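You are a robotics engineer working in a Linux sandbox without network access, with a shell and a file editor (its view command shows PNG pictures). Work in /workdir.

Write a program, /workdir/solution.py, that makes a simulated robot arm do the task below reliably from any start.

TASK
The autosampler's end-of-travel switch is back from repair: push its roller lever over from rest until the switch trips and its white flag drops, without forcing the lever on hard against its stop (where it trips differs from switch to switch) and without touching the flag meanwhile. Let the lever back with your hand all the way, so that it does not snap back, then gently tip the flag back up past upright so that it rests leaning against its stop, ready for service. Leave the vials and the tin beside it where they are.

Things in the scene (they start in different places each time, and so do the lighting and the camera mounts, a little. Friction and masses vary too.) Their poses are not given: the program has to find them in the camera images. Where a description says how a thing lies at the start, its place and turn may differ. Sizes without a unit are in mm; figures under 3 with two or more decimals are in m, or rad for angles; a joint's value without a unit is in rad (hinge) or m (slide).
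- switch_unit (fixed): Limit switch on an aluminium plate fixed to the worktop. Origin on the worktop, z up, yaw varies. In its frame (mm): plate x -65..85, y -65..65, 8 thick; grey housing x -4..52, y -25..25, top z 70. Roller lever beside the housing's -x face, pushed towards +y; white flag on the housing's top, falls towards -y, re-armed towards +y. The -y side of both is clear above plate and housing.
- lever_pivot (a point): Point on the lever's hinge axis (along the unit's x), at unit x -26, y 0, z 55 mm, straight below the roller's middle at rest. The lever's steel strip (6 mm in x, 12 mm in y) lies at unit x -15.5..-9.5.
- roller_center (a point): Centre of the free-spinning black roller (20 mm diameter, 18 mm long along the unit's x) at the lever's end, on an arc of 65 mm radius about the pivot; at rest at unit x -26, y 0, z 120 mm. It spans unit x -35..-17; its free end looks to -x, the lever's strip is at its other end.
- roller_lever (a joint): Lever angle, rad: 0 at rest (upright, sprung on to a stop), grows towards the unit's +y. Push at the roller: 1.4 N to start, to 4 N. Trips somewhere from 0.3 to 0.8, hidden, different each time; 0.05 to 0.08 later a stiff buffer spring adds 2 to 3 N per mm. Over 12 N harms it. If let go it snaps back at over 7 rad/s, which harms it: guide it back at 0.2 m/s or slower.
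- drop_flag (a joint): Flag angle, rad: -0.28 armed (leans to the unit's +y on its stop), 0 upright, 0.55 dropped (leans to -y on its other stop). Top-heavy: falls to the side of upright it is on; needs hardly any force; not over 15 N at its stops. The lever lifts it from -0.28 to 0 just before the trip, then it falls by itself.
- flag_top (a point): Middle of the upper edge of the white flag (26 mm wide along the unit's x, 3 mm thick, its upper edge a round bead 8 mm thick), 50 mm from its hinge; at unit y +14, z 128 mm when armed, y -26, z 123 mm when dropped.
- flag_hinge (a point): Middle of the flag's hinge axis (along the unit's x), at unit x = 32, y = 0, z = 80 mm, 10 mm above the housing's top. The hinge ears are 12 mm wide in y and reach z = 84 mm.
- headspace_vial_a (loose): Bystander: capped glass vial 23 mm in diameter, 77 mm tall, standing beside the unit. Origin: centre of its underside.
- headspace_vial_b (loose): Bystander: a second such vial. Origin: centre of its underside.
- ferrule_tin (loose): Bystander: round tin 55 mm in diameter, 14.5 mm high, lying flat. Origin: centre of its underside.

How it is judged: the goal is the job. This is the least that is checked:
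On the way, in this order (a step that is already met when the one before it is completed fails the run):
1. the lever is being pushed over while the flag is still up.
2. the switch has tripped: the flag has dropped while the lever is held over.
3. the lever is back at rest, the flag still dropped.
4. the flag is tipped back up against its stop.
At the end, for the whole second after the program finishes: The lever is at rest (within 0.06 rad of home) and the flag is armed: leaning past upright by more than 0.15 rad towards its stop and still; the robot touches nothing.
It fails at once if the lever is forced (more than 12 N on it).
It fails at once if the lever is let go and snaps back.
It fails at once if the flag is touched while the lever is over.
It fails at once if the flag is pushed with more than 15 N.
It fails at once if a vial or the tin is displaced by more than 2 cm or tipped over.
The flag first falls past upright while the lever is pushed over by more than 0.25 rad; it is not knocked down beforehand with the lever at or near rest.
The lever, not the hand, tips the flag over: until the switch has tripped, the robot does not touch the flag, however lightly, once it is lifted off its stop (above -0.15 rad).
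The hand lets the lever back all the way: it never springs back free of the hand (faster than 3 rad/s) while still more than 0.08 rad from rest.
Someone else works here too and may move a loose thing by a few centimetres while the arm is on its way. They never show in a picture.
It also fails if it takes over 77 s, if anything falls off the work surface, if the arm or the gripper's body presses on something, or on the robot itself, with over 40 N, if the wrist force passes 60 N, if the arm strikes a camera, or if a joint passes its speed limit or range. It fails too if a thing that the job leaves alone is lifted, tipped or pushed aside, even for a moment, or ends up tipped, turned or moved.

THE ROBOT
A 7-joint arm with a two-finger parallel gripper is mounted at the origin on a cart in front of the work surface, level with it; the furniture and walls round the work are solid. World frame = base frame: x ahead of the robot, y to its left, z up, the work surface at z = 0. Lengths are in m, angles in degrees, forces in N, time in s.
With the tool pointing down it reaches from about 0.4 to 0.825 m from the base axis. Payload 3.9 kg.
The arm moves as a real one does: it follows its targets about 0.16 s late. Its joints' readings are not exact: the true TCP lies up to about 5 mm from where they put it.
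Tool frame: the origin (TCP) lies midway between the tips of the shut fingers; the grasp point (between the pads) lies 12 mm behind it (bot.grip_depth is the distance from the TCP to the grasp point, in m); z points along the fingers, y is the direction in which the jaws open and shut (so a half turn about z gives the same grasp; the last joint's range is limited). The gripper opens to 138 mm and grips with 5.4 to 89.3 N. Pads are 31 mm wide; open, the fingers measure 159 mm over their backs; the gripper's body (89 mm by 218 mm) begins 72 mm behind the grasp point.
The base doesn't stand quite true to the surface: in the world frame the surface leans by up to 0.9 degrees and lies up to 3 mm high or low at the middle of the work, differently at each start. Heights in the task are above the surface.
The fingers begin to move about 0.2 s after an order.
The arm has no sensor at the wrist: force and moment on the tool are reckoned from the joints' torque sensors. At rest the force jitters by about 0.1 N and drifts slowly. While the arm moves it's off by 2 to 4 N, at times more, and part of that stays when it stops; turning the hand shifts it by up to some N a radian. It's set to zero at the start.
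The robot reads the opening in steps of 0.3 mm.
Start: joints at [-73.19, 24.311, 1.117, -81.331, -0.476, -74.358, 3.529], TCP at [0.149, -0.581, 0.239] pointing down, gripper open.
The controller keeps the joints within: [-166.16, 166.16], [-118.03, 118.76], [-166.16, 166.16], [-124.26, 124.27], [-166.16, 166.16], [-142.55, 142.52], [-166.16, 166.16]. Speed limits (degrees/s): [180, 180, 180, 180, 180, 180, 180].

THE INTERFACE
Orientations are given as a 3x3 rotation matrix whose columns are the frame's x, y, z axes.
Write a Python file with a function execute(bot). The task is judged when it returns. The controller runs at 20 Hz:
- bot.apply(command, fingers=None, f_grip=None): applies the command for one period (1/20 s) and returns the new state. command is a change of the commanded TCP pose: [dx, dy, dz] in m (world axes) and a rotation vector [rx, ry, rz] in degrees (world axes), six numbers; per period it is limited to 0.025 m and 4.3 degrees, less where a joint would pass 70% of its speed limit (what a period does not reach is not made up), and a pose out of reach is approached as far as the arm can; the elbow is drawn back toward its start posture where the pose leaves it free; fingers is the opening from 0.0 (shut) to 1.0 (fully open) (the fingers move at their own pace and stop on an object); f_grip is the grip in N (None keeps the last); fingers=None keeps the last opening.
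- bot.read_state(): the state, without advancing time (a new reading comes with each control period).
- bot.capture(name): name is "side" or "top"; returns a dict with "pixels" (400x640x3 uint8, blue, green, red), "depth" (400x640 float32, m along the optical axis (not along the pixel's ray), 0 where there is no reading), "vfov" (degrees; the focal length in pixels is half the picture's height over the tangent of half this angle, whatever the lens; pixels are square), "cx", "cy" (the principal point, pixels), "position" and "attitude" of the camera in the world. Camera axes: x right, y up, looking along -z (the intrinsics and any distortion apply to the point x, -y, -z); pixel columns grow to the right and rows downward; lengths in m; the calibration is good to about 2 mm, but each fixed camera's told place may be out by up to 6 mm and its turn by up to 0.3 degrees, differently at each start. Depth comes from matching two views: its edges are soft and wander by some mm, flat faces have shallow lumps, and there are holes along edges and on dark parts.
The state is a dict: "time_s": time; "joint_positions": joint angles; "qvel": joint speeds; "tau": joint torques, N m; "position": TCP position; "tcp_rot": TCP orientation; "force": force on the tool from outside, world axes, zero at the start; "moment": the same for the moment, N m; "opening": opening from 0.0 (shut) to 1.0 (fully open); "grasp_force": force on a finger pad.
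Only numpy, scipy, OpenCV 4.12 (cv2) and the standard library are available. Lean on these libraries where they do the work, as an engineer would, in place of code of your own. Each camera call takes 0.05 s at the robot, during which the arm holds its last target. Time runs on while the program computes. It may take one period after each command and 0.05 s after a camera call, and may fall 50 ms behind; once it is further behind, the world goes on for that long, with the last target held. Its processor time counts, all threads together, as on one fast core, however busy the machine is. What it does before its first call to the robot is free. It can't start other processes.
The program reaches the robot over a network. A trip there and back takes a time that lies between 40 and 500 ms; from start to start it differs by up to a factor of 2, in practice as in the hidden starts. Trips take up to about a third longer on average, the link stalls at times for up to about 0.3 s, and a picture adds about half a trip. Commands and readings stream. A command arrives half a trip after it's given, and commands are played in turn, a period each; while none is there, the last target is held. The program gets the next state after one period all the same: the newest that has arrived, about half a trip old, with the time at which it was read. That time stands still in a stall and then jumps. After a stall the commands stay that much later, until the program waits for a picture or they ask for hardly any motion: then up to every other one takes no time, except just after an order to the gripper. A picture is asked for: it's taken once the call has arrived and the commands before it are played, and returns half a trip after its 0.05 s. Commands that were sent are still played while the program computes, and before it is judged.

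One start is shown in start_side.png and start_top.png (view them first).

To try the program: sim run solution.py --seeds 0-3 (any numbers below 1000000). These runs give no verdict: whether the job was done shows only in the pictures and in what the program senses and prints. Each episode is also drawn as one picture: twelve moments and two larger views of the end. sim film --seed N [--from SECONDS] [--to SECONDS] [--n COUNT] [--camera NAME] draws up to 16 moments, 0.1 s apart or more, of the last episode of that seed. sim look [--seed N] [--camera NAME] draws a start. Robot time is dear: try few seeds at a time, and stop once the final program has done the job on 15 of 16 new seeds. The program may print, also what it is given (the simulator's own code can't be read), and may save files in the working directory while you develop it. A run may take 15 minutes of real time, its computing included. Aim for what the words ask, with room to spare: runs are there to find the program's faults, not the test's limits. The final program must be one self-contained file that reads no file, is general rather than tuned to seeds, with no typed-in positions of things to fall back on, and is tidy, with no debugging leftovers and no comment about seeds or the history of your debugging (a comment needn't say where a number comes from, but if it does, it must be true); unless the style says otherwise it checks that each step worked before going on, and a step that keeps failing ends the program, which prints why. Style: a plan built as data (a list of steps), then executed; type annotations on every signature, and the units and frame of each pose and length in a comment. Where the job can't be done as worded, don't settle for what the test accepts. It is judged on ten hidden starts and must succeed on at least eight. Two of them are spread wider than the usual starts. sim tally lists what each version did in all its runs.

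View /workdir/start_side.png

View /workdir/start_top.png

```bash
cd /workdir; ls -la; sim --help; sim run --help; sim look --help; python3 -c "import matplotlib; print('mpl')"; nproc
```

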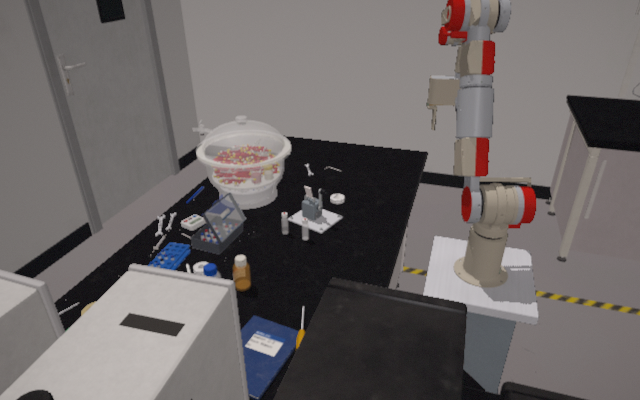

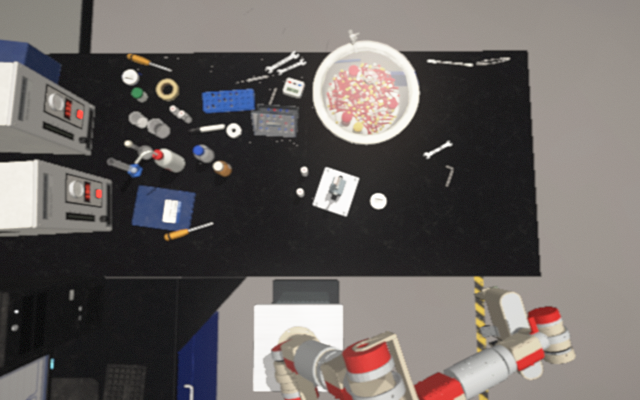

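```text
total 680
drwxr-xr-x  3 agent agent   4096 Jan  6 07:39 .
drwxr-xr-x 23 root  root    4096 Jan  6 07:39 ..
drwxr-xr-x  2 agent agent   4096 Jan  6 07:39 pics
-rw-r--r--  1 agent agent 327234 Jan  1  1970 start_side.png
-rw-r--r--  1 agent agent 354886 Jan  1  1970 start_top.png
usage: sim [-h] {run,look,film,tally} ...

positional arguments:
  {run,look,film,tally}

options:
  -h, --help            show this help message and exit
usage: sim run [-h] [--seeds SEEDS] [--film] program

positional arguments:
  program

options:
  -h, --help     show this help message and exit
  --seeds SEEDS
  --film
usage: sim look [-h] [--seed SEED] [--camera CAMERA]

options:
  -h, --help       show this help message and exit
  --seed SEED
  --camera CAMERA
4
Traceback (most recent call last):
  File "<string>", line 1, in <module>
    import matplotlib; print('mpl')
    ^^^^^^^^^^^^^^^^^
ModuleNotFoundError: No module named 'matplotlib'
```

```bash
cd /workdir; mkdir -p data; cat > grab.py <<'E'
import numpy as np, pickle, time
def execute(bot):
    s=bot.read_state(); print(s)
    out={'state':s}
    for n in ('top','side'):
        out[n]=[bot.capture(n) for _ in range(4)]
        print({k:v for k,v in out[n][0].items() if k not in('pixels','depth')})
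    print(bot.read_state()['time_s'], bot.grip_depth, [a for a in dir(bot) if not a.startswith('_')])
    import os
    k=len(os.listdir('data'))
    pickle.dump(out,open('data/%d_%d.pkl'%(k,int(abs(out['top'][0]['position'][0])*1e6)),'wb'))
E
sim run grab.py --seeds 0-5; ls -la data pics
```

```text
seed 0: ran (4.75 s)
  peaks (forces smoothed over 0.04 s; joint_speed as a share of its limit): {'wrist_N': 0.04, 'joint_speed': 0.0}
  printed:
    {'time_s': 0.0, 'joint_positions': array([-72.92714235,  24.31257292,   1.49136447, -81.34683638,
            -0.30031789, -74.51760512,   3.3914514 ]), 'qvel': array([-0.09273728, -0.09016496, -0.08430731,  0.06956718,  0.0553269 ,
            0.1717369 ,  0.03999253]), 'tau': array([-8.20354052e-01, -4.17294717e+01, -1.59417816e+00,  1.95275261e+01,
           -9.55781898e-01, -5.56972787e-03,  5.71946840e-03]), 'position': array([ 0.15631709, -0.57849429,  0.23804601]), 'tcp_rot': array([[ 0.26088354, -0.96536008,  0.0044381 ],
           [-0.9653647 , -0.26086365,  0.00459792],
           [-0.0032809 , -0.00548391, -0.99997958]]), 'force': array([0., 0., 0.]), 'moment': array([-0.00258834, -0.00167424, -0.00389328]), 'grasp_force': 0.0, 'opening': 0.9994185201337404}
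    {'vfov': 55.22481746120022, 'cx': 316.02123675461166, 'cy': 200.49882193565395, 'position': array([ 0.38564619, -0.05640753,  1.41175254]), 'attitude': array([[ 0.00266531,  0.99507417, -0.09909744],
           [-0.99997509,  0.00200443, -0.00676794],
           [-0.00653597,  0.09911301,  0.99505472]])}
    {'vfov': 46.83122263881025, 'cx': 318.80657538996525, 'cy': 207.97114610958718, 'position': array([0.0981171 , 1.19317635, 0.8574048 ]), 'attitude': array([[-0.95650365,  0.13198774, -0.2601538 ],
           [-0.2913608 , -0.47649611,  0.82949403],
           [-0.01447923,  0.86921269,  0.49422632]])}
    3.325 0.0115 ['PlanningError', 'apply', 'capture', 'grip_depth', 'read_state']
seed 1: ran (5.03 s)
  peaks (forces smoothed over 0.04 s; joint_speed as a share of its limit): {'wrist_N': 2.81, 'joint_speed': 0.01}
  printed:
    {'time_s': 0.0, 'joint_positions': array([-73.44073617,  24.82863508,   1.48436505, -81.78752415,
            -0.21909405, -74.14027534,   3.47428991]), 'qvel': array([-0.18415498, -1.78501765, -0.10882837,  1.84008471, -0.47569574,
            0.04597047,  0.19842274]), 'tau': array([ 4.28395177e-01, -2.80142976e+01, -6.27829042e-01,  1.20703139e+01,
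           -7.32677730e-01, -1.12076537e-01,  1.94125920e-02]), 'position': array([ 0.15114943, -0.57852538,  0.22961069]), 'tcp_rot': array([[ 0.25035709, -0.96814943,  0.00283032],
           [-0.96805976, -0.25029107,  0.01465197],
           [-0.01347689, -0.00640815, -0.99988865]]), 'force': array([0., 0., 0.]), 'moment': array([ 0.00384192, -0.00879015,  0.00260065]), 'grasp_force': 0.0, 'opening': 0.9994185201337404}
    {'vfov': 55.22481746120022, 'cx': 316.02123675461166, 'cy': 200.49882193565395, 'position': array([ 0.40250727, -0.05415773,  1.40571154]), 'attitude': array([[-0.01919557,  0.99786446, -0.06243433],
           [-0.9997963 , -0.01876826,  0.00742359],
           [ 0.00623596,  0.06256411,  0.99802147]])}
    {'vfov': 46.83122263881025, 'cx': 318.80657538996525, 'cy': 207.97114610958718, 'position': array([0.12627859, 1.20599676, 0.87091017]), 'attitude': array([[-0.96076983,  0.1442128 , -0.23690505],
           [-0.27728958, -0.48209678,  0.83107953],
           [ 0.00564114,  0.86416744,  0.50317275]])}
    3.525 0.0115 ['PlanningError', 'apply', 'capture', 'grip_depth', 'read_state']
seed 2: ran (4.52 s)
  peaks (forces smoothed over 0.04 s; joint_speed as a share of its limit): {'wrist_N': 2.66, 'joint_speed': 0.01}
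  printed:
    {'time_s': 0.0, 'joint_positions': array([-72.90391144,  24.82389712,   1.50756908, -81.80106881,
            -0.18639038, -74.27617767,   3.34807385]), 'qvel': array([-0.20788085, -2.06118568, -0.57535045,  1.09290747, -1.03052022,
            0.40224923, -0.10599177]), 'tau': array([-9.58533772e-01, -2.76445988e+01, -1.06995806e+00,  1.22506395e+01,
           -9.41569457e-01,  3.69667182e-03,  8.85010039e-03]), 'position': array([ 0.1566679 , -0.57610899,  0.22954516]), 'tcp_rot': array([[ 0.26175815, -0.96513009,  0.00256655],
           [-0.96500049, -0.26167701,  0.01729725],
           [-0.01602249, -0.00700442, -0.9998471 ]]), 'force': array([0., 0., 0.]), 'moment': array([ 0.00096758,  0.0050479 , -0.00274928]), 'grasp_force': 0.0, 'opening': 0.9994185201337404}
    {'vfov': 55.22481746120022, 'cx': 316.02123675461166, 'cy': 200.49882193565395, 'position': array([ 0.36754594, -0.07774847,  1.43229798]), 'attitude': array([[-0.02931163,  0.99466996, -0.09885592],
           [-0.99944015, -0.03076016, -0.01316044],
           [-0.01613112,  0.09841483,  0.99501473]])}
    {'vfov': 46.83122263881025, 'cx': 318.80657538996525, 'cy': 207.97114610958718, 'position': array([0.11826717, 1.19119577, 0.87387289]), 'attitude': array([[-0.9556448 ,  0.12550726, -0.26644126],
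           [-0.29318129, -0.49159507,  0.81998721],
           [-0.02806686,  0.8617321 ,  0.50658665]])}
    3.075 0.0115 ['PlanningError', 'apply', 'capture', 'grip_depth', 'read_state']
seed 3: ran (3.74 s)
  peaks (forces smoothed over 0.04 s; joint_speed as a share of its limit): {'wrist_N': 0.86, 'joint_speed': 0.01}
  printed:
    {'time_s': 0.0, 'joint_positions': array([-72.93667916,  24.31696985,   1.50038988, -81.81842076,
            -0.32553145, -74.23988061,   3.52742286]), 'qvel': array([ 0.38030729,  0.04573811, -0.03779793, -0.00709384,  0.02567658,
           -0.08524384, -0.06364892]), 'tau': array([-6.04554953e-01, -4.20983585e+01, -1.22769509e+00,  1.21843907e+01,
           -8.43162026e-01, -1.45781945e-01,  6.72363836e-03]), 'position': array([ 0.15554977, -0.57657933,  0.23480147]), 'tcp_rot': array([[ 0.25873871, -0.96594265,  0.00301276],
           [-0.96592395, -0.25870948,  0.00776762],
           [-0.00672365, -0.00491988, -0.99996529]]), 'force': array([0., 0., 0.]), 'moment': array([-0.00255697, -0.00355465, -0.00543567]), 'grasp_force': 0.0, 'opening': 0.9994185201337404}
    {'vfov': 55.22481746120022, 'cx': 316.02123675461166, 'cy': 200.49882193565395, 'position': array([ 0.36534181, -0.06942149,  1.42393793]), 'attitude': array([[-0.01239859,  0.99517783, -0.09730038],
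           [-0.99989049, -0.01312568, -0.00683614],
           [-0.00808031,  0.09720497,  0.99523158]])}
    {'vfov': 46.83122263881025, 'cx': 318.80657538996525, 'cy': 207.97114610958718, 'position': array([0.08474613, 1.19407099, 0.85599645]), 'attitude': array([[-0.94554802,  0.17050731, -0.27724754],
           [-0.32534679, -0.47052131,  0.82021897],
           [ 0.00940246,  0.86575802,  0.5003745 ]])}
    2.3583 0.0115 ['PlanningError', 'apply', 'capture', 'grip_depth', 'read_state']
seed 4: ran (3.71 s)
  peaks (forces smoothed over 0.04 s; joint_speed as a share of its limit): {'wrist_N': 3.08, 'joint_speed': 0.01}
  printed:
    {'time_s': 0.0, 'joint_positions': array([-73.45167924,  24.83409056,   1.48859691, -81.78229733,
            -0.21693841, -74.21784165,   3.64376731]), 'qvel': array([-0.92780999, -1.7883173 , -0.24907108,  1.84345392, -0.42360197,
           -0.77345715, -0.28077843]), 'tau': array([ 3.21756730e-01, -2.81328479e+01, -7.55756900e-01,  1.20600613e+01,
           -7.48341397e-01, -1.31543463e-01, -2.22671122e-03]), 'position': array([ 0.15096   , -0.57814212,  0.22959121]), 'tcp_rot': array([[ 0.2473653 , -0.96891912,  0.00247966],
           [-0.96880842, -0.24729619,  0.01596372],
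           [-0.01485435, -0.00635119, -0.9998695 ]]), 'force': array([0., 0., 0.]), 'moment': array([ 0.01009631, -0.00725159,  0.01084229]), 'grasp_force': 0.0, 'opening': 0.9994185201337404}
    {'vfov': 55.22481746120022, 'cx': 316.02123675461166, 'cy': 200.49882193565395, 'position': array([ 0.39960494, -0.05339332,  1.40501038]), 'attitude': array([[-0.03277971,  0.99516483, -0.09258753],
           [-0.99942745, -0.03186068,  0.01138714],
           [ 0.00838218,  0.09290779,  0.99563943]])}
    {'vfov': 46.83122263881025, 'cx': 318.80657538996525, 'cy': 207.97114610958718, 'position': array([0.11216593, 1.208855  , 0.87099394]), 'attitude': array([[-0.94760949,  0.18305908, -0.26177399],
           [-0.31773253, -0.45576663,  0.83145825],
           [ 0.03289814,  0.87107184,  0.49005261]])}
    2.3 0.0115 ['PlanningError', 'apply', 'capture', 'grip_depth', 'read_state']
seed 5: ran (5.23 s)
  peaks (forces smoothed over 0.04 s; joint_speed as a share of its limit): {'wrist_N': 2.95, 'joint_speed': 0.01}
  printed:
    {'time_s': 0.0, 'joint_positions': array([-72.92304602,  24.82163611,   1.4909054 , -81.79988985,
            -0.19413988, -74.18854142,   3.52822602]), 'qvel': array([-0.13602656, -1.97685356, -0.29202528,  2.00065558, -0.57737407,
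           -0.71404807, -0.13348926]), 'tau': array([-1.50596078e-01, -2.75490931e+01, -9.81446045e-01,  1.22902444e+01,
           -9.69518553e-01,  2.84968247e-02,  8.23364921e-03]), 'position': array([ 0.15644521, -0.57670825,  0.22958429]), 'tcp_rot': array([[ 0.25817435, -0.96609417,  0.00283989],
           [-0.96599034, -0.25810042,  0.01571096],
           [-0.01444529, -0.00679947, -0.99987254]]), 'force': array([0., 0., 0.]), 'moment': array([-0.00085325,  0.00228389,  0.0036611 ]), 'grasp_force': 0.0, 'opening': 0.9994185201337404}
    {'vfov': 55.22481746120022, 'cx': 316.02123675461166, 'cy': 200.49882193565395, 'position': array([ 0.36206536, -0.07536078,  1.43019989]), 'attitude': array([[-0.01981974,  0.99406517, -0.10696545],
           [-0.99974339, -0.02087866, -0.00878881],
           [-0.01096995,  0.10676381,  0.99422389]])}
    {'vfov': 46.83122263881025, 'cx': 318.80657538996525, 'cy': 207.97114610958718, 'position': array([0.12667395, 1.18399408, 0.86856408]), 'attitude': array([[-0.96066399,  0.12410219, -0.24844183],
           [-0.27678995, -0.50075705,  0.82014005],
           [-0.02262782,  0.85664521,  0.51540951]])}
    3.7417 0.0115 ['PlanningError', 'apply', 'capture', 'grip_depth', 'read_state']
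6 run
data:
total 84032
drwxr-xr-x 2 agent agent     4096 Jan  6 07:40 .
drwxr-xr-x 4 agent agent     4096 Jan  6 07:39 ..
-rw-r--r-- 1 agent agent 14339296 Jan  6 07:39 0_365341.pkl
-rw-r--r-- 1 agent agent 14339296 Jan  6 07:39 1_367545.pkl
-rw-r--r-- 1 agent agent 14339296 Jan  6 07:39 2_385646.pkl
-rw-r--r-- 1 agent agent 14339296 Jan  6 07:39 3_402507.pkl
-rw-r--r-- 1 agent agent 14339296 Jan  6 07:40 4_399604.pkl
-rw-r--r-- 1 agent agent 14339296 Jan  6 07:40 5_362065.pkl

pics:
total 8
drwxr-xr-x 2 agent agent 4096 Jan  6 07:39 .
drwxr-xr-x 4 agent agent 4096 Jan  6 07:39 ..
```

```bash
cd /workdir; cat > v.py <<'E'
import numpy as np, pickle, glob, cv2
def cloud(c):
    f=200/np.tan(np.radians(c['vfov']/2)); v,u=np.mgrid[:400,:640]; d=c['depth']
    p=np.stack([(u-c['cx'])/f*d,-(v-c['cy'])/f*d,-d],-1)
    return p@c['attitude'].T+c['position']
def proj(c,P):
    f=200/np.tan(np.radians(c['vfov']/2)); q=(np.asarray(P)-c['position'])@c['attitude']
    return np.stack([c['cx']+f*q[...,0]/-q[...,2],c['cy']-f*q[...,1]/-q[...,2]],-1)
if __name__=='__main__':
  rows=[];full=[]
  for fn in sorted(glob.glob('data/*.pkl')):
    D=pickle.load(open(fn,'rb')); row=[]
    full.append(D['top'][0]['pixels'])
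    c=D['top'][0]; P=cloud(c)
    m=(P[...,2]>.04)&(P[...,2]<.085)&(P[...,0]>.4)&(P[...,0]<.68)&(abs(P[...,1]+.1)<.2)
    ctr=np.median(P[m],0); print(ctr)
    for n in('top','side'):
        c=D[n][0]; u,v=proj(c,ctr).astype(int); r=40
        im=c['pixels'][v-r:v+r,u-r:u+r]; z=cloud(c)[v-r:v+r,u-r:u+r,2]
        zz=cv2.applyColorMap(np.clip((z+.02)/.16*255,0,255).astype(np.uint8),cv2.COLORMAP_TURBO); zz[c['depth'][v-r:v+r,u-r:u+r]==0]=0
        row+=[cv2.resize(x,None,fx=5,fy=5,interpolation=cv2.INTER_NEAREST) for x in(im,zz)]
    rows.append(np.hstack(row))
  cv2.imwrite('a.png',np.vstack(rows[:3]));cv2.imwrite('b.png',np.vstack(rows[3:]))
  cv2.imwrite('c.png',np.vstack([np.hstack(full[i:i+2]) for i in(0,2,4)]))
E
python3 v.py
```

View /workdir/a.png

View /workdir/b.png

View /workdir/c.png

```text
numpy/_core/fromnumeric.py:3860: RuntimeWarning: Mean of empty slice.
  return _methods._mean(a, axis=axis, dtype=dtype,
numpy/_core/_methods.py:136: RuntimeWarning: invalid value encountered in divide
  ret = um.true_divide(
/workdir/v.py:18: RuntimeWarning: invalid value encountered in cast
  c=D[n][0]; u,v=proj(c,ctr).astype(int); r=40
/workdir/v.py:19: RuntimeWarning: overflow encountered in scalar subtract
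  im=c['pixels'][v-r:v+r,u-r:u+r]; z=cloud(c)[v-r:v+r,u-r:u+r,2]
bash:   930 Floating point exception   python3 v.py
```

```text
The path /workdir/a.png does not exist. Please provide a valid path.
```

```text
The path /workdir/b.png does not exist. Please provide a valid path.
```

```text
The path /workdir/c.png does not exist. Please provide a valid path.
```

```bash
cd /workdir; cat > v2.py <<'E'
from v import *
full=[]
for fn in sorted(glob.glob('data/*.pkl')):
    D=pickle.load(open(fn,'rb')); c=D['top'][0]; z=cloud(c)[...,2]
    zz=cv2.applyColorMap(np.clip((z+.02)/.2*255,0,255).astype(np.uint8),cv2.COLORMAP_TURBO); zz[c['depth']==0]=0
    full.append(np.hstack([c['pixels'],zz])[:300])
cv2.imwrite('c.png',np.vstack(full))
E
python3 v2.py
```

View /workdir/c.png

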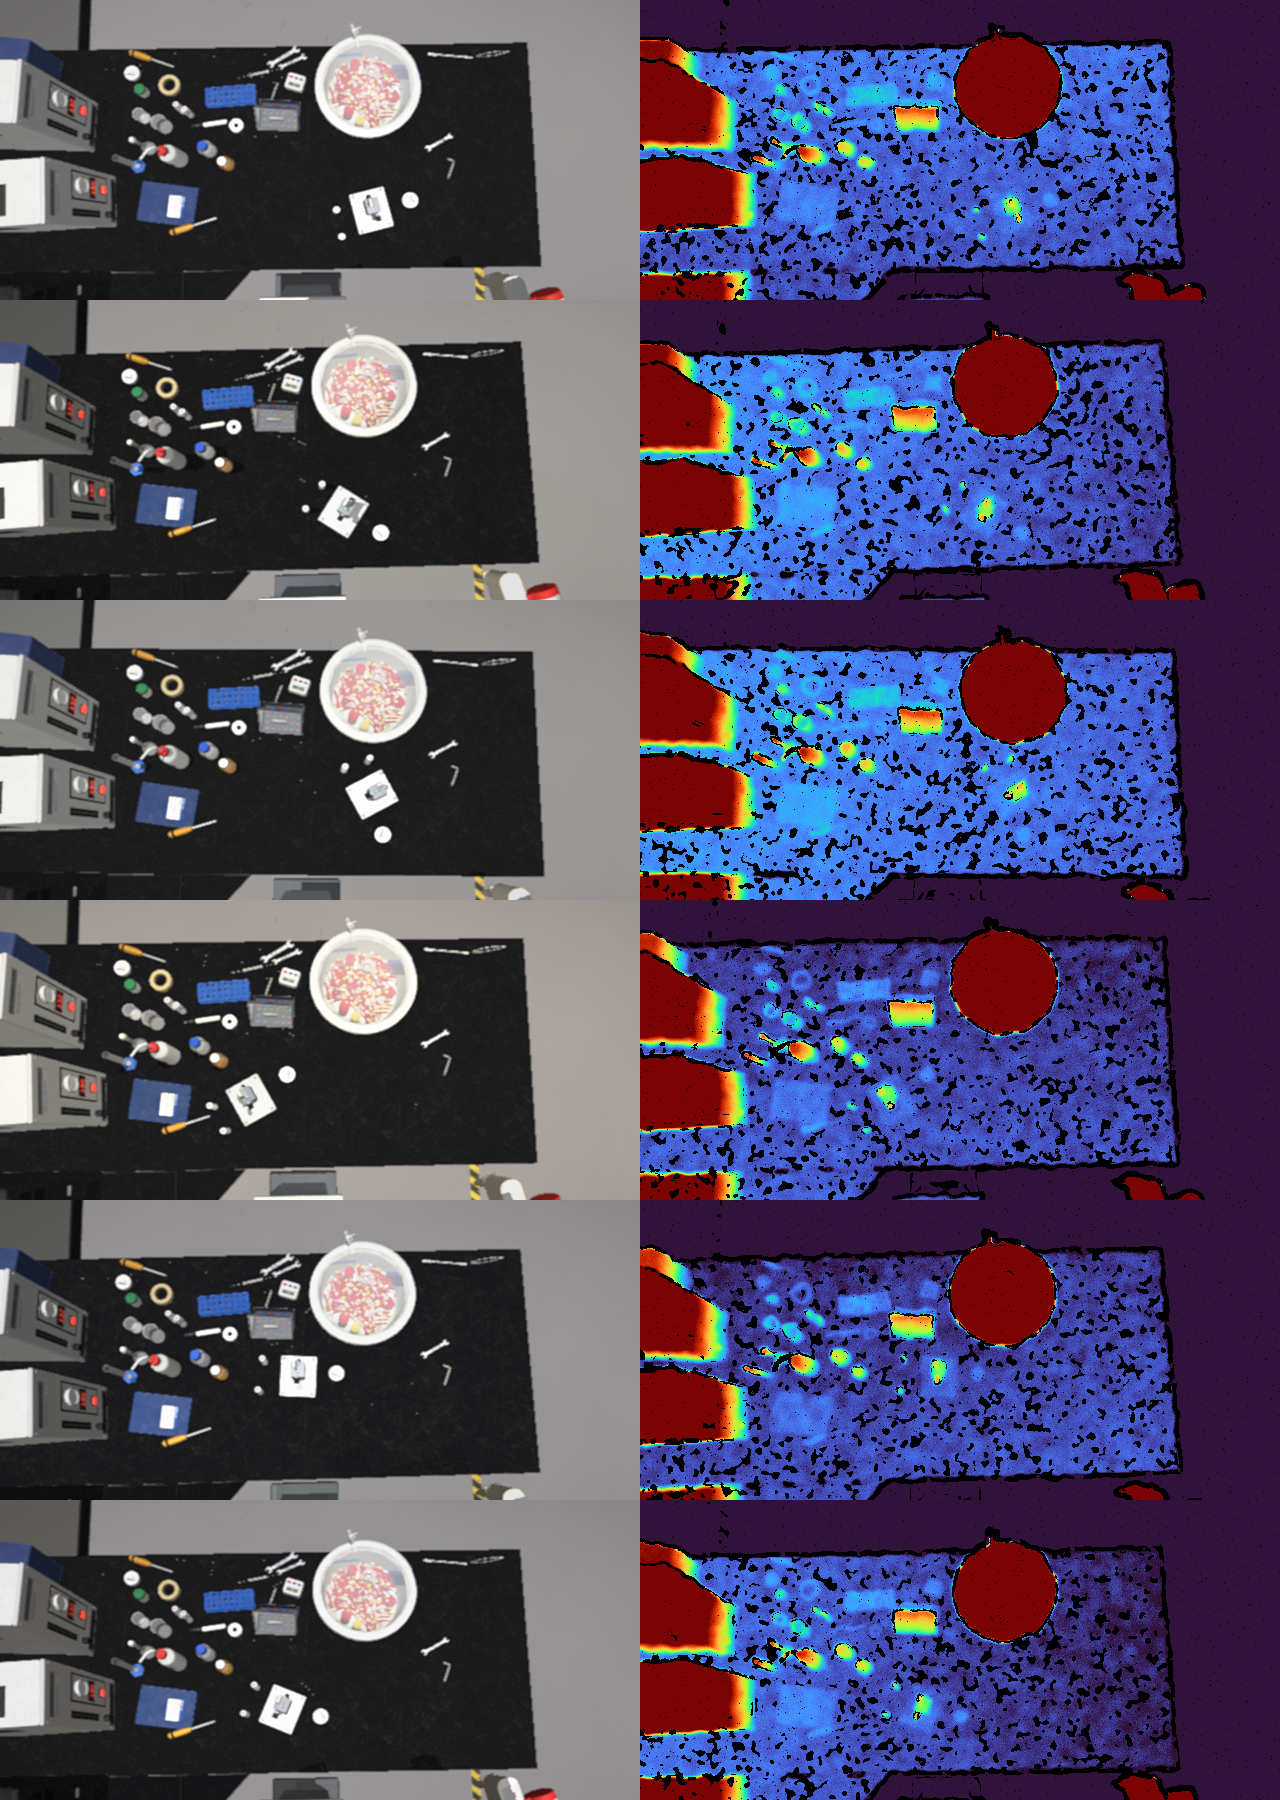

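```bash
cd /workdir; cat > v3.py <<'E'
from v import *
px=[(371,210),(343,210),(371,193),(250,199),(298,176),(283,208)]
rows=[]
for fn,(u,v) in zip(sorted(glob.glob('data/*.pkl')),px):
    D=pickle.load(open(fn,'rb')); row=[]
    ctr=cloud(D['top'][0])[v-3:v+3,u-3:u+3][D['top'][0]['depth'][v-3:v+3,u-3:u+3]>0].mean(0); print(ctr)
    for n in('top','side'):
        c=D[n][0]; u,v=proj(c,ctr).astype(int); r=40
        im=np.mean([k['pixels'] for k in D[n]],0).astype(np.uint8)[v-r:v+r,u-r:u+r]; z=cloud(c)[v-r:v+r,u-r:u+r,2]
        zz=cv2.applyColorMap(np.clip((z+.02)/.16*255,0,255).astype(np.uint8),cv2.COLORMAP_TURBO); zz[c['depth'][v-r:v+r,u-r:u+r]==0]=0
        row+=[cv2.resize(im,None,fx=6,fy=6,interpolation=cv2.INTER_CUBIC),cv2.resize(zz,None,fx=6,fy=6,interpolation=cv2.INTER_NEAREST)]
        print(n,np.std([k['pixels'][v-r:v+r,u-r:u+r].astype(float) for k in D[n]],0).mean(), np.median(np.std([k['depth'][v-r:v+r,u-r:u+r] for k in D[n]],0)))
    rows.append(np.hstack(row))
cv2.imwrite('a.png',np.vstack(rows[:3]));cv2.imwrite('b.png',np.vstack(rows[3:]))
E
python3 v3.py
```

View /workdir/a.png

View /workdir/b.png

```text
[ 0.46317381 -0.25305976  0.0686102 ]
top 0.99536497918066 0.0036381448
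side 1.2586859663434111 0.009324923
[ 0.46751437 -0.15307835  0.07266417]
top 1.0827170346651316 0.0039012393
side 1.2902034316531743 0.009139163
[ 0.54667998 -0.23719693  0.08951696]
top 1.0081504542304072 0.003943908
side 1.3116451468813493 0.009599601
[0.49825768 0.16906538 0.06595439]
top 0.998010980332873 0.0041366452
side 1.1370258541695704 0.0052086962
[ 0.61211859 -0.0067957   0.08422604]
top 0.9926483447543192 0.0040970156
side 0.9275319726614885 0.0048436774
[0.48594261 0.05715976 0.06788729]
top 1.025537525668374 0.004485298
side 1.1225273470806454 0.005419355
```

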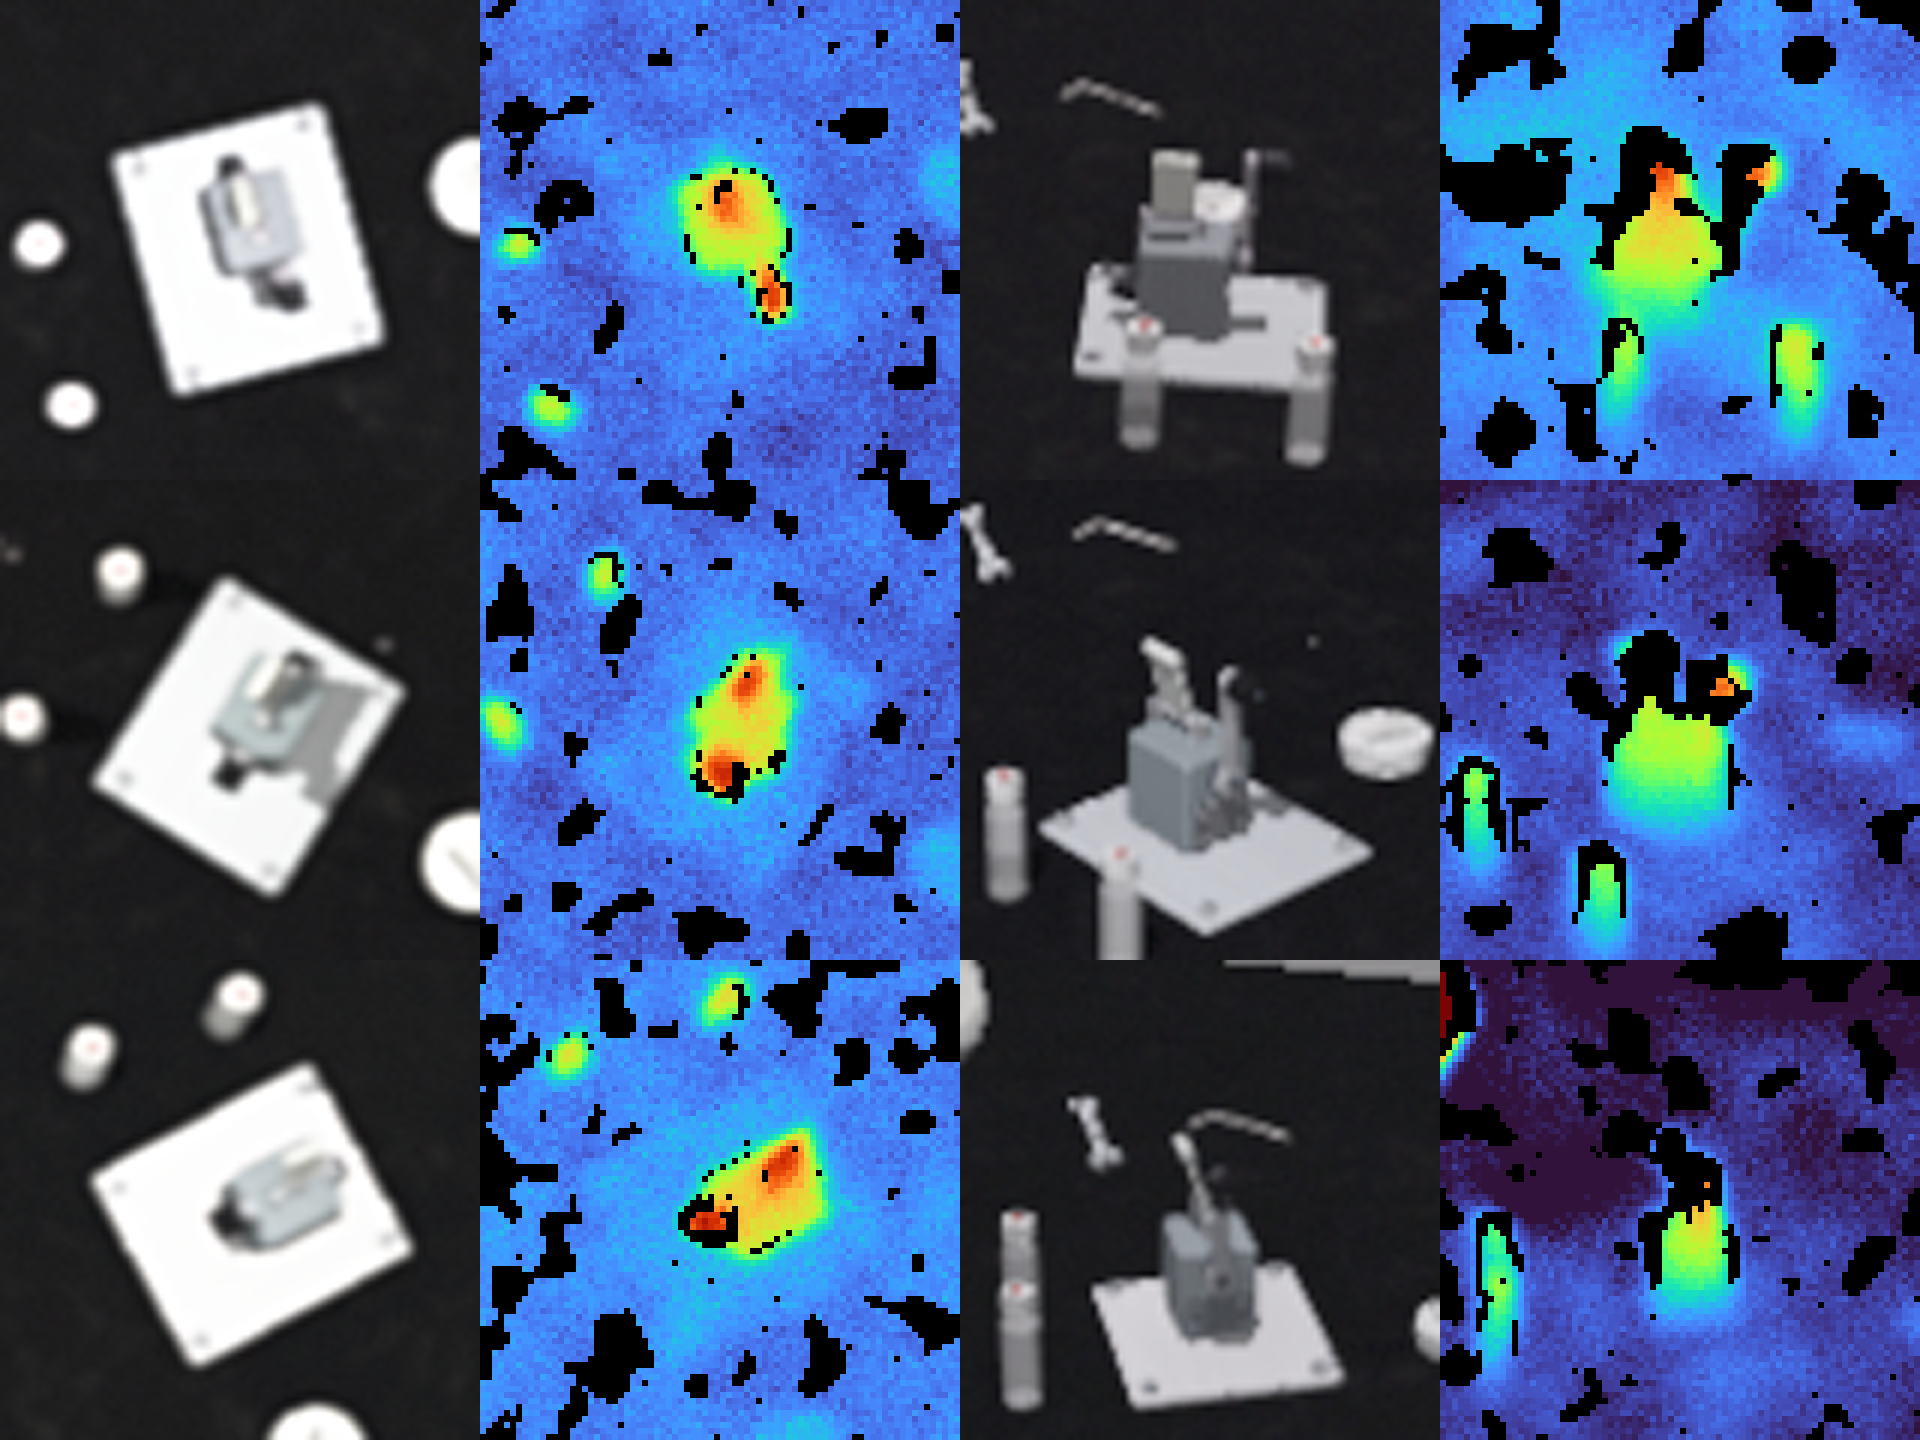

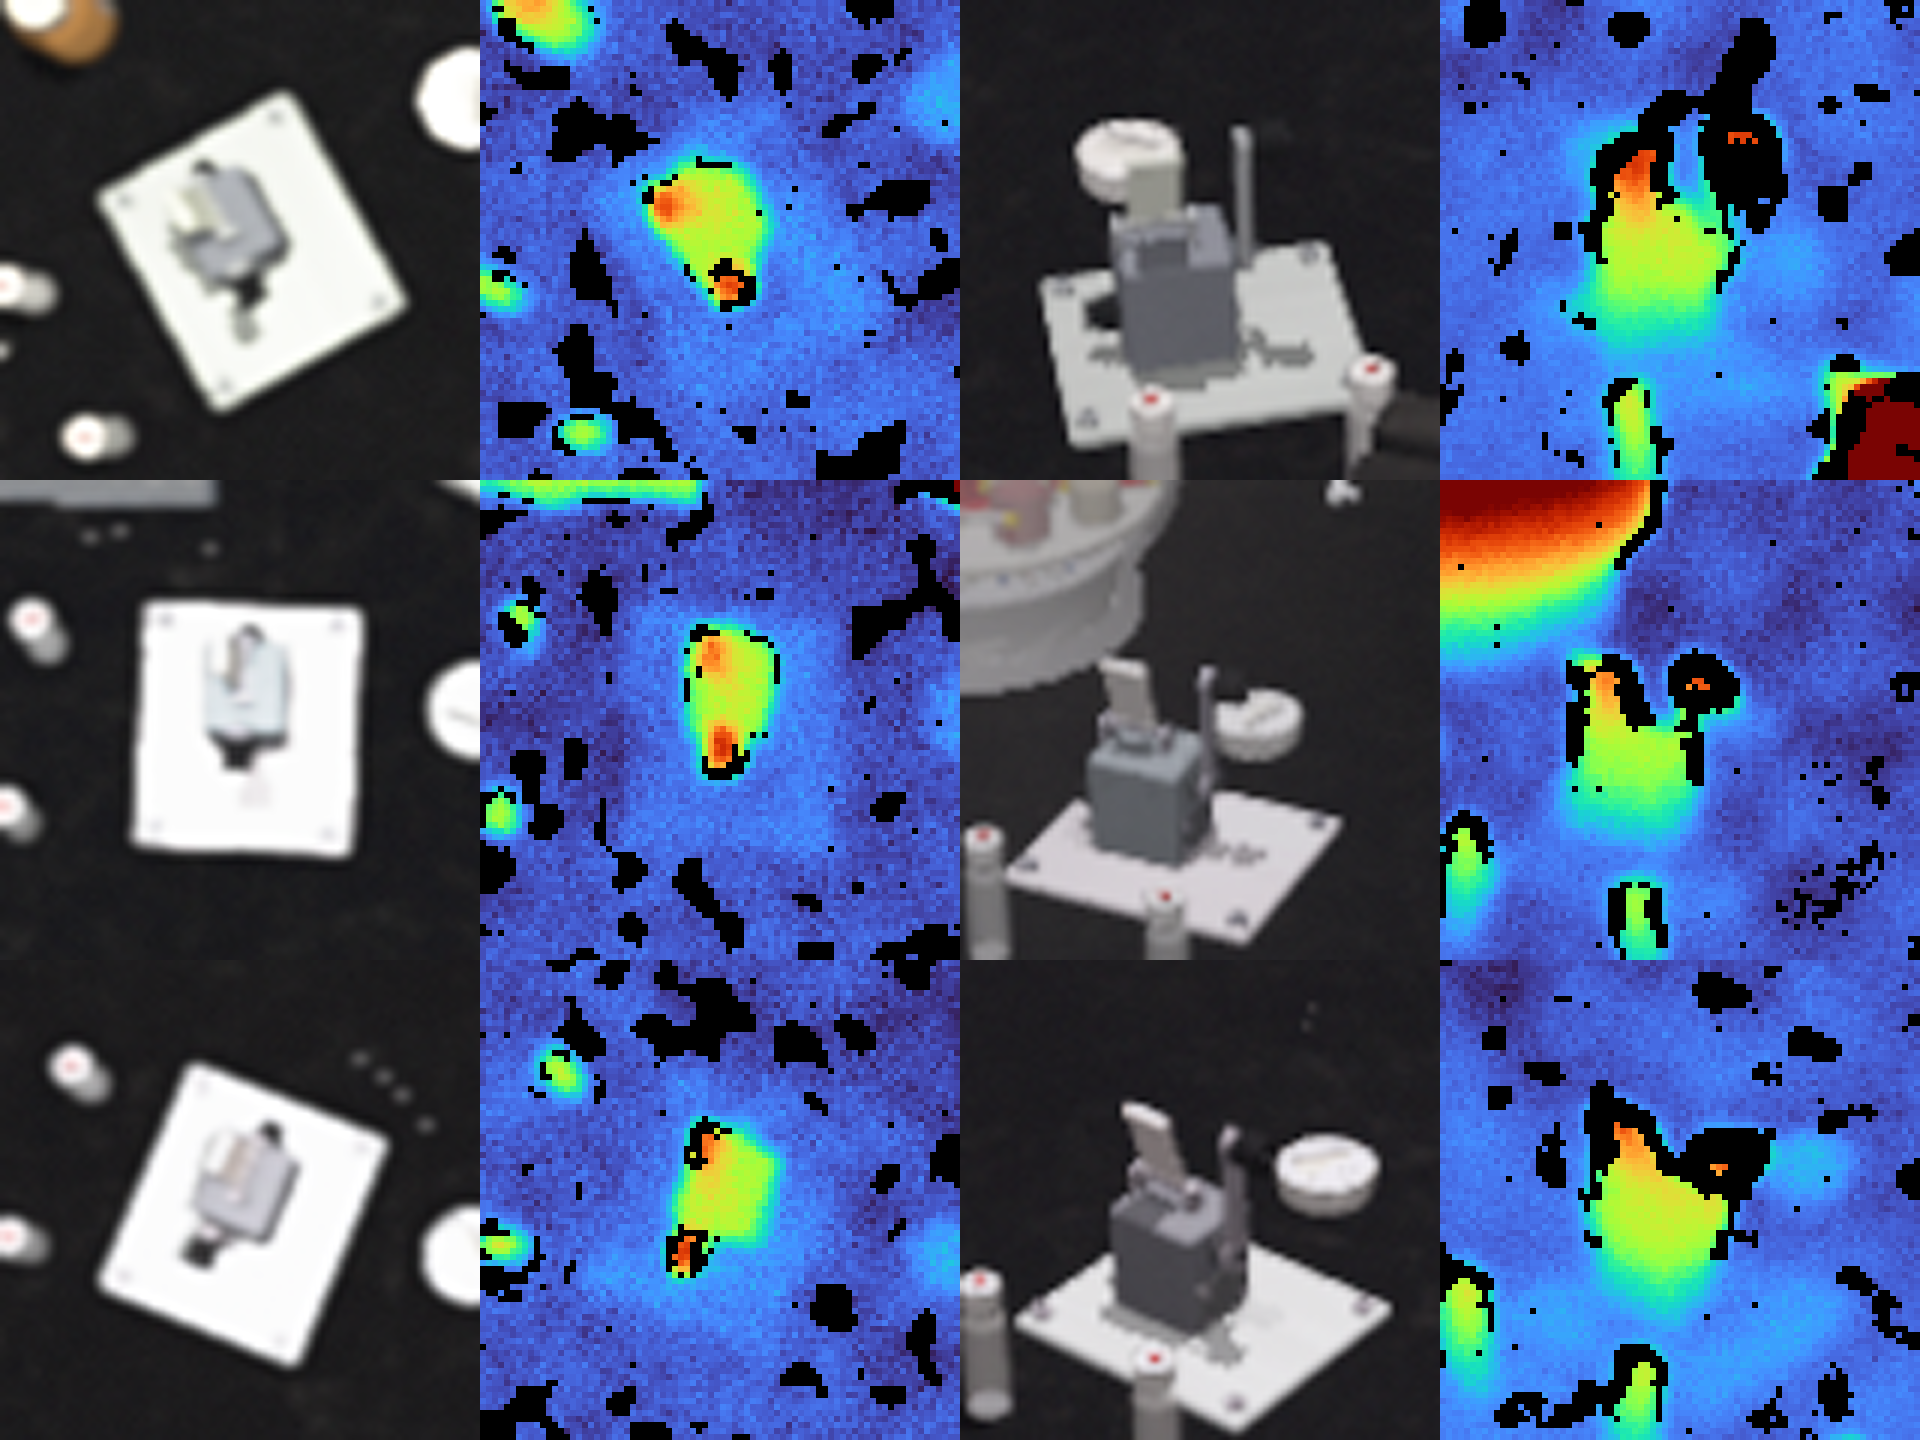

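```bash
cd /workdir; sim look --seed 7 --camera x; sim film --help; sim look --seed 7 --camera top; ls pics
cat > free.py <<'E'
import numpy as np, pickle
from scipy.spatial.transform import Rotation as R
def execute(bot):
    log=[]; caps=[]
    s=bot.read_state(); cur=[s['position'].copy(),R.from_matrix(s['tcp_rot'])]
    def ap(d,tag,**k):
        s=bot.apply(d,**k); log.append((tag,cur[0].copy(),cur[1].as_matrix(),s)); return s
    def go(p,r,T,tag,**k):
        p0,r0=cur; n=int(round(T*20)); rv=(r*r0.inv()).as_rotvec(degrees=True); u=np.linspace(0,1,n+1); u=u*u*(3-2*u)
        for a,b in zip(u[:-1],u[1:]):
            cur[0]=p0+(p-p0)*b; cur[1]=R.from_rotvec(rv*b,degrees=True)*r0
            ap(np.r_[(p-p0)*(b-a),rv*(b-a)],tag,**k)
    def hold(T,tag,**k):
        for _ in range(int(T*20)): ap(np.zeros(6),tag,**k)
    def cap(tag): caps.append((tag,bot.capture('side'),bot.capture('top'),ap(np.zeros(6),'c')))
    down=R.from_matrix([[1,0,0],[0,-1,0],[0,0,-1]])
    hold(.5,'h0')
    go(np.array([.42,-.4,.3]),R.from_euler('z',-45,degrees=True)*down,2,'a')
    go(np.array([.5,0,.2]),down,2.5,'b'); hold(1,'h1'); cap('down')
    t=R.from_euler('x',-30,degrees=True)*down
    go(np.array([.5,0,.2]),t,1.5,'t'); hold(1,'h2'); cap('tilt')
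    d=np.array([0,np.cos(.5),-np.sin(.5)])
    for i in range(8):
        go(cur[0]+.002*d,t,.15,'step'); hold(.6,'w')
    for i in range(80):
        cur[0]=cur[0]+.0002*d; ap(np.r_[.0002*d,0,0,0],'slow')
    hold(1,'h3',fingers=0)
    hold(1,'h3'); cap('shut')
    go(np.array([.5,0,.2]),R.from_euler('y',-25,degrees=True)*t,1.5,'p'); hold(.7,'h4'); cap('pitch')
    go(np.array([.5,0.1,.3]),R.from_euler('z',70,degrees=True)*down,2,'r',fingers=.3);
    go(np.array([.42,0.38,.38]),R.from_euler('z',100,degrees=True)*down,2,'r'); hold(.7,'h5'); cap('near')
    go(np.array([.42,0.38,.38]),R.from_euler('z',15,degrees=True)*down,2,'r'); hold(.7,'h5'); cap('near2')
    pickle.dump((log,caps),open('free.pkl','wb'))
E
sim run free.py --seeds 0 --film; ls pics
```

```text
usage: sim film [-h] [--seed SEED] [--from START] [--to STOP] [--n N]
                [--camera CAMERA]

options:
  -h, --help       show this help message and exit
  --seed SEED
  --from START
  --to STOP
  --n N
  --camera CAMERA
picture: /workdir/pics/look_2.png
look_2.png
seed 0: ran (37.5 s)
  peaks (forces smoothed over 0.04 s; joint_speed as a share of its limit): {'wrist_N': 2.15, 'joint_speed': 0.57}
seed 0 drawn, picture: /workdir/pics/film_7_0.png
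1 run
film_7_0.png
look_2.png
refused: cameras: side, top
```

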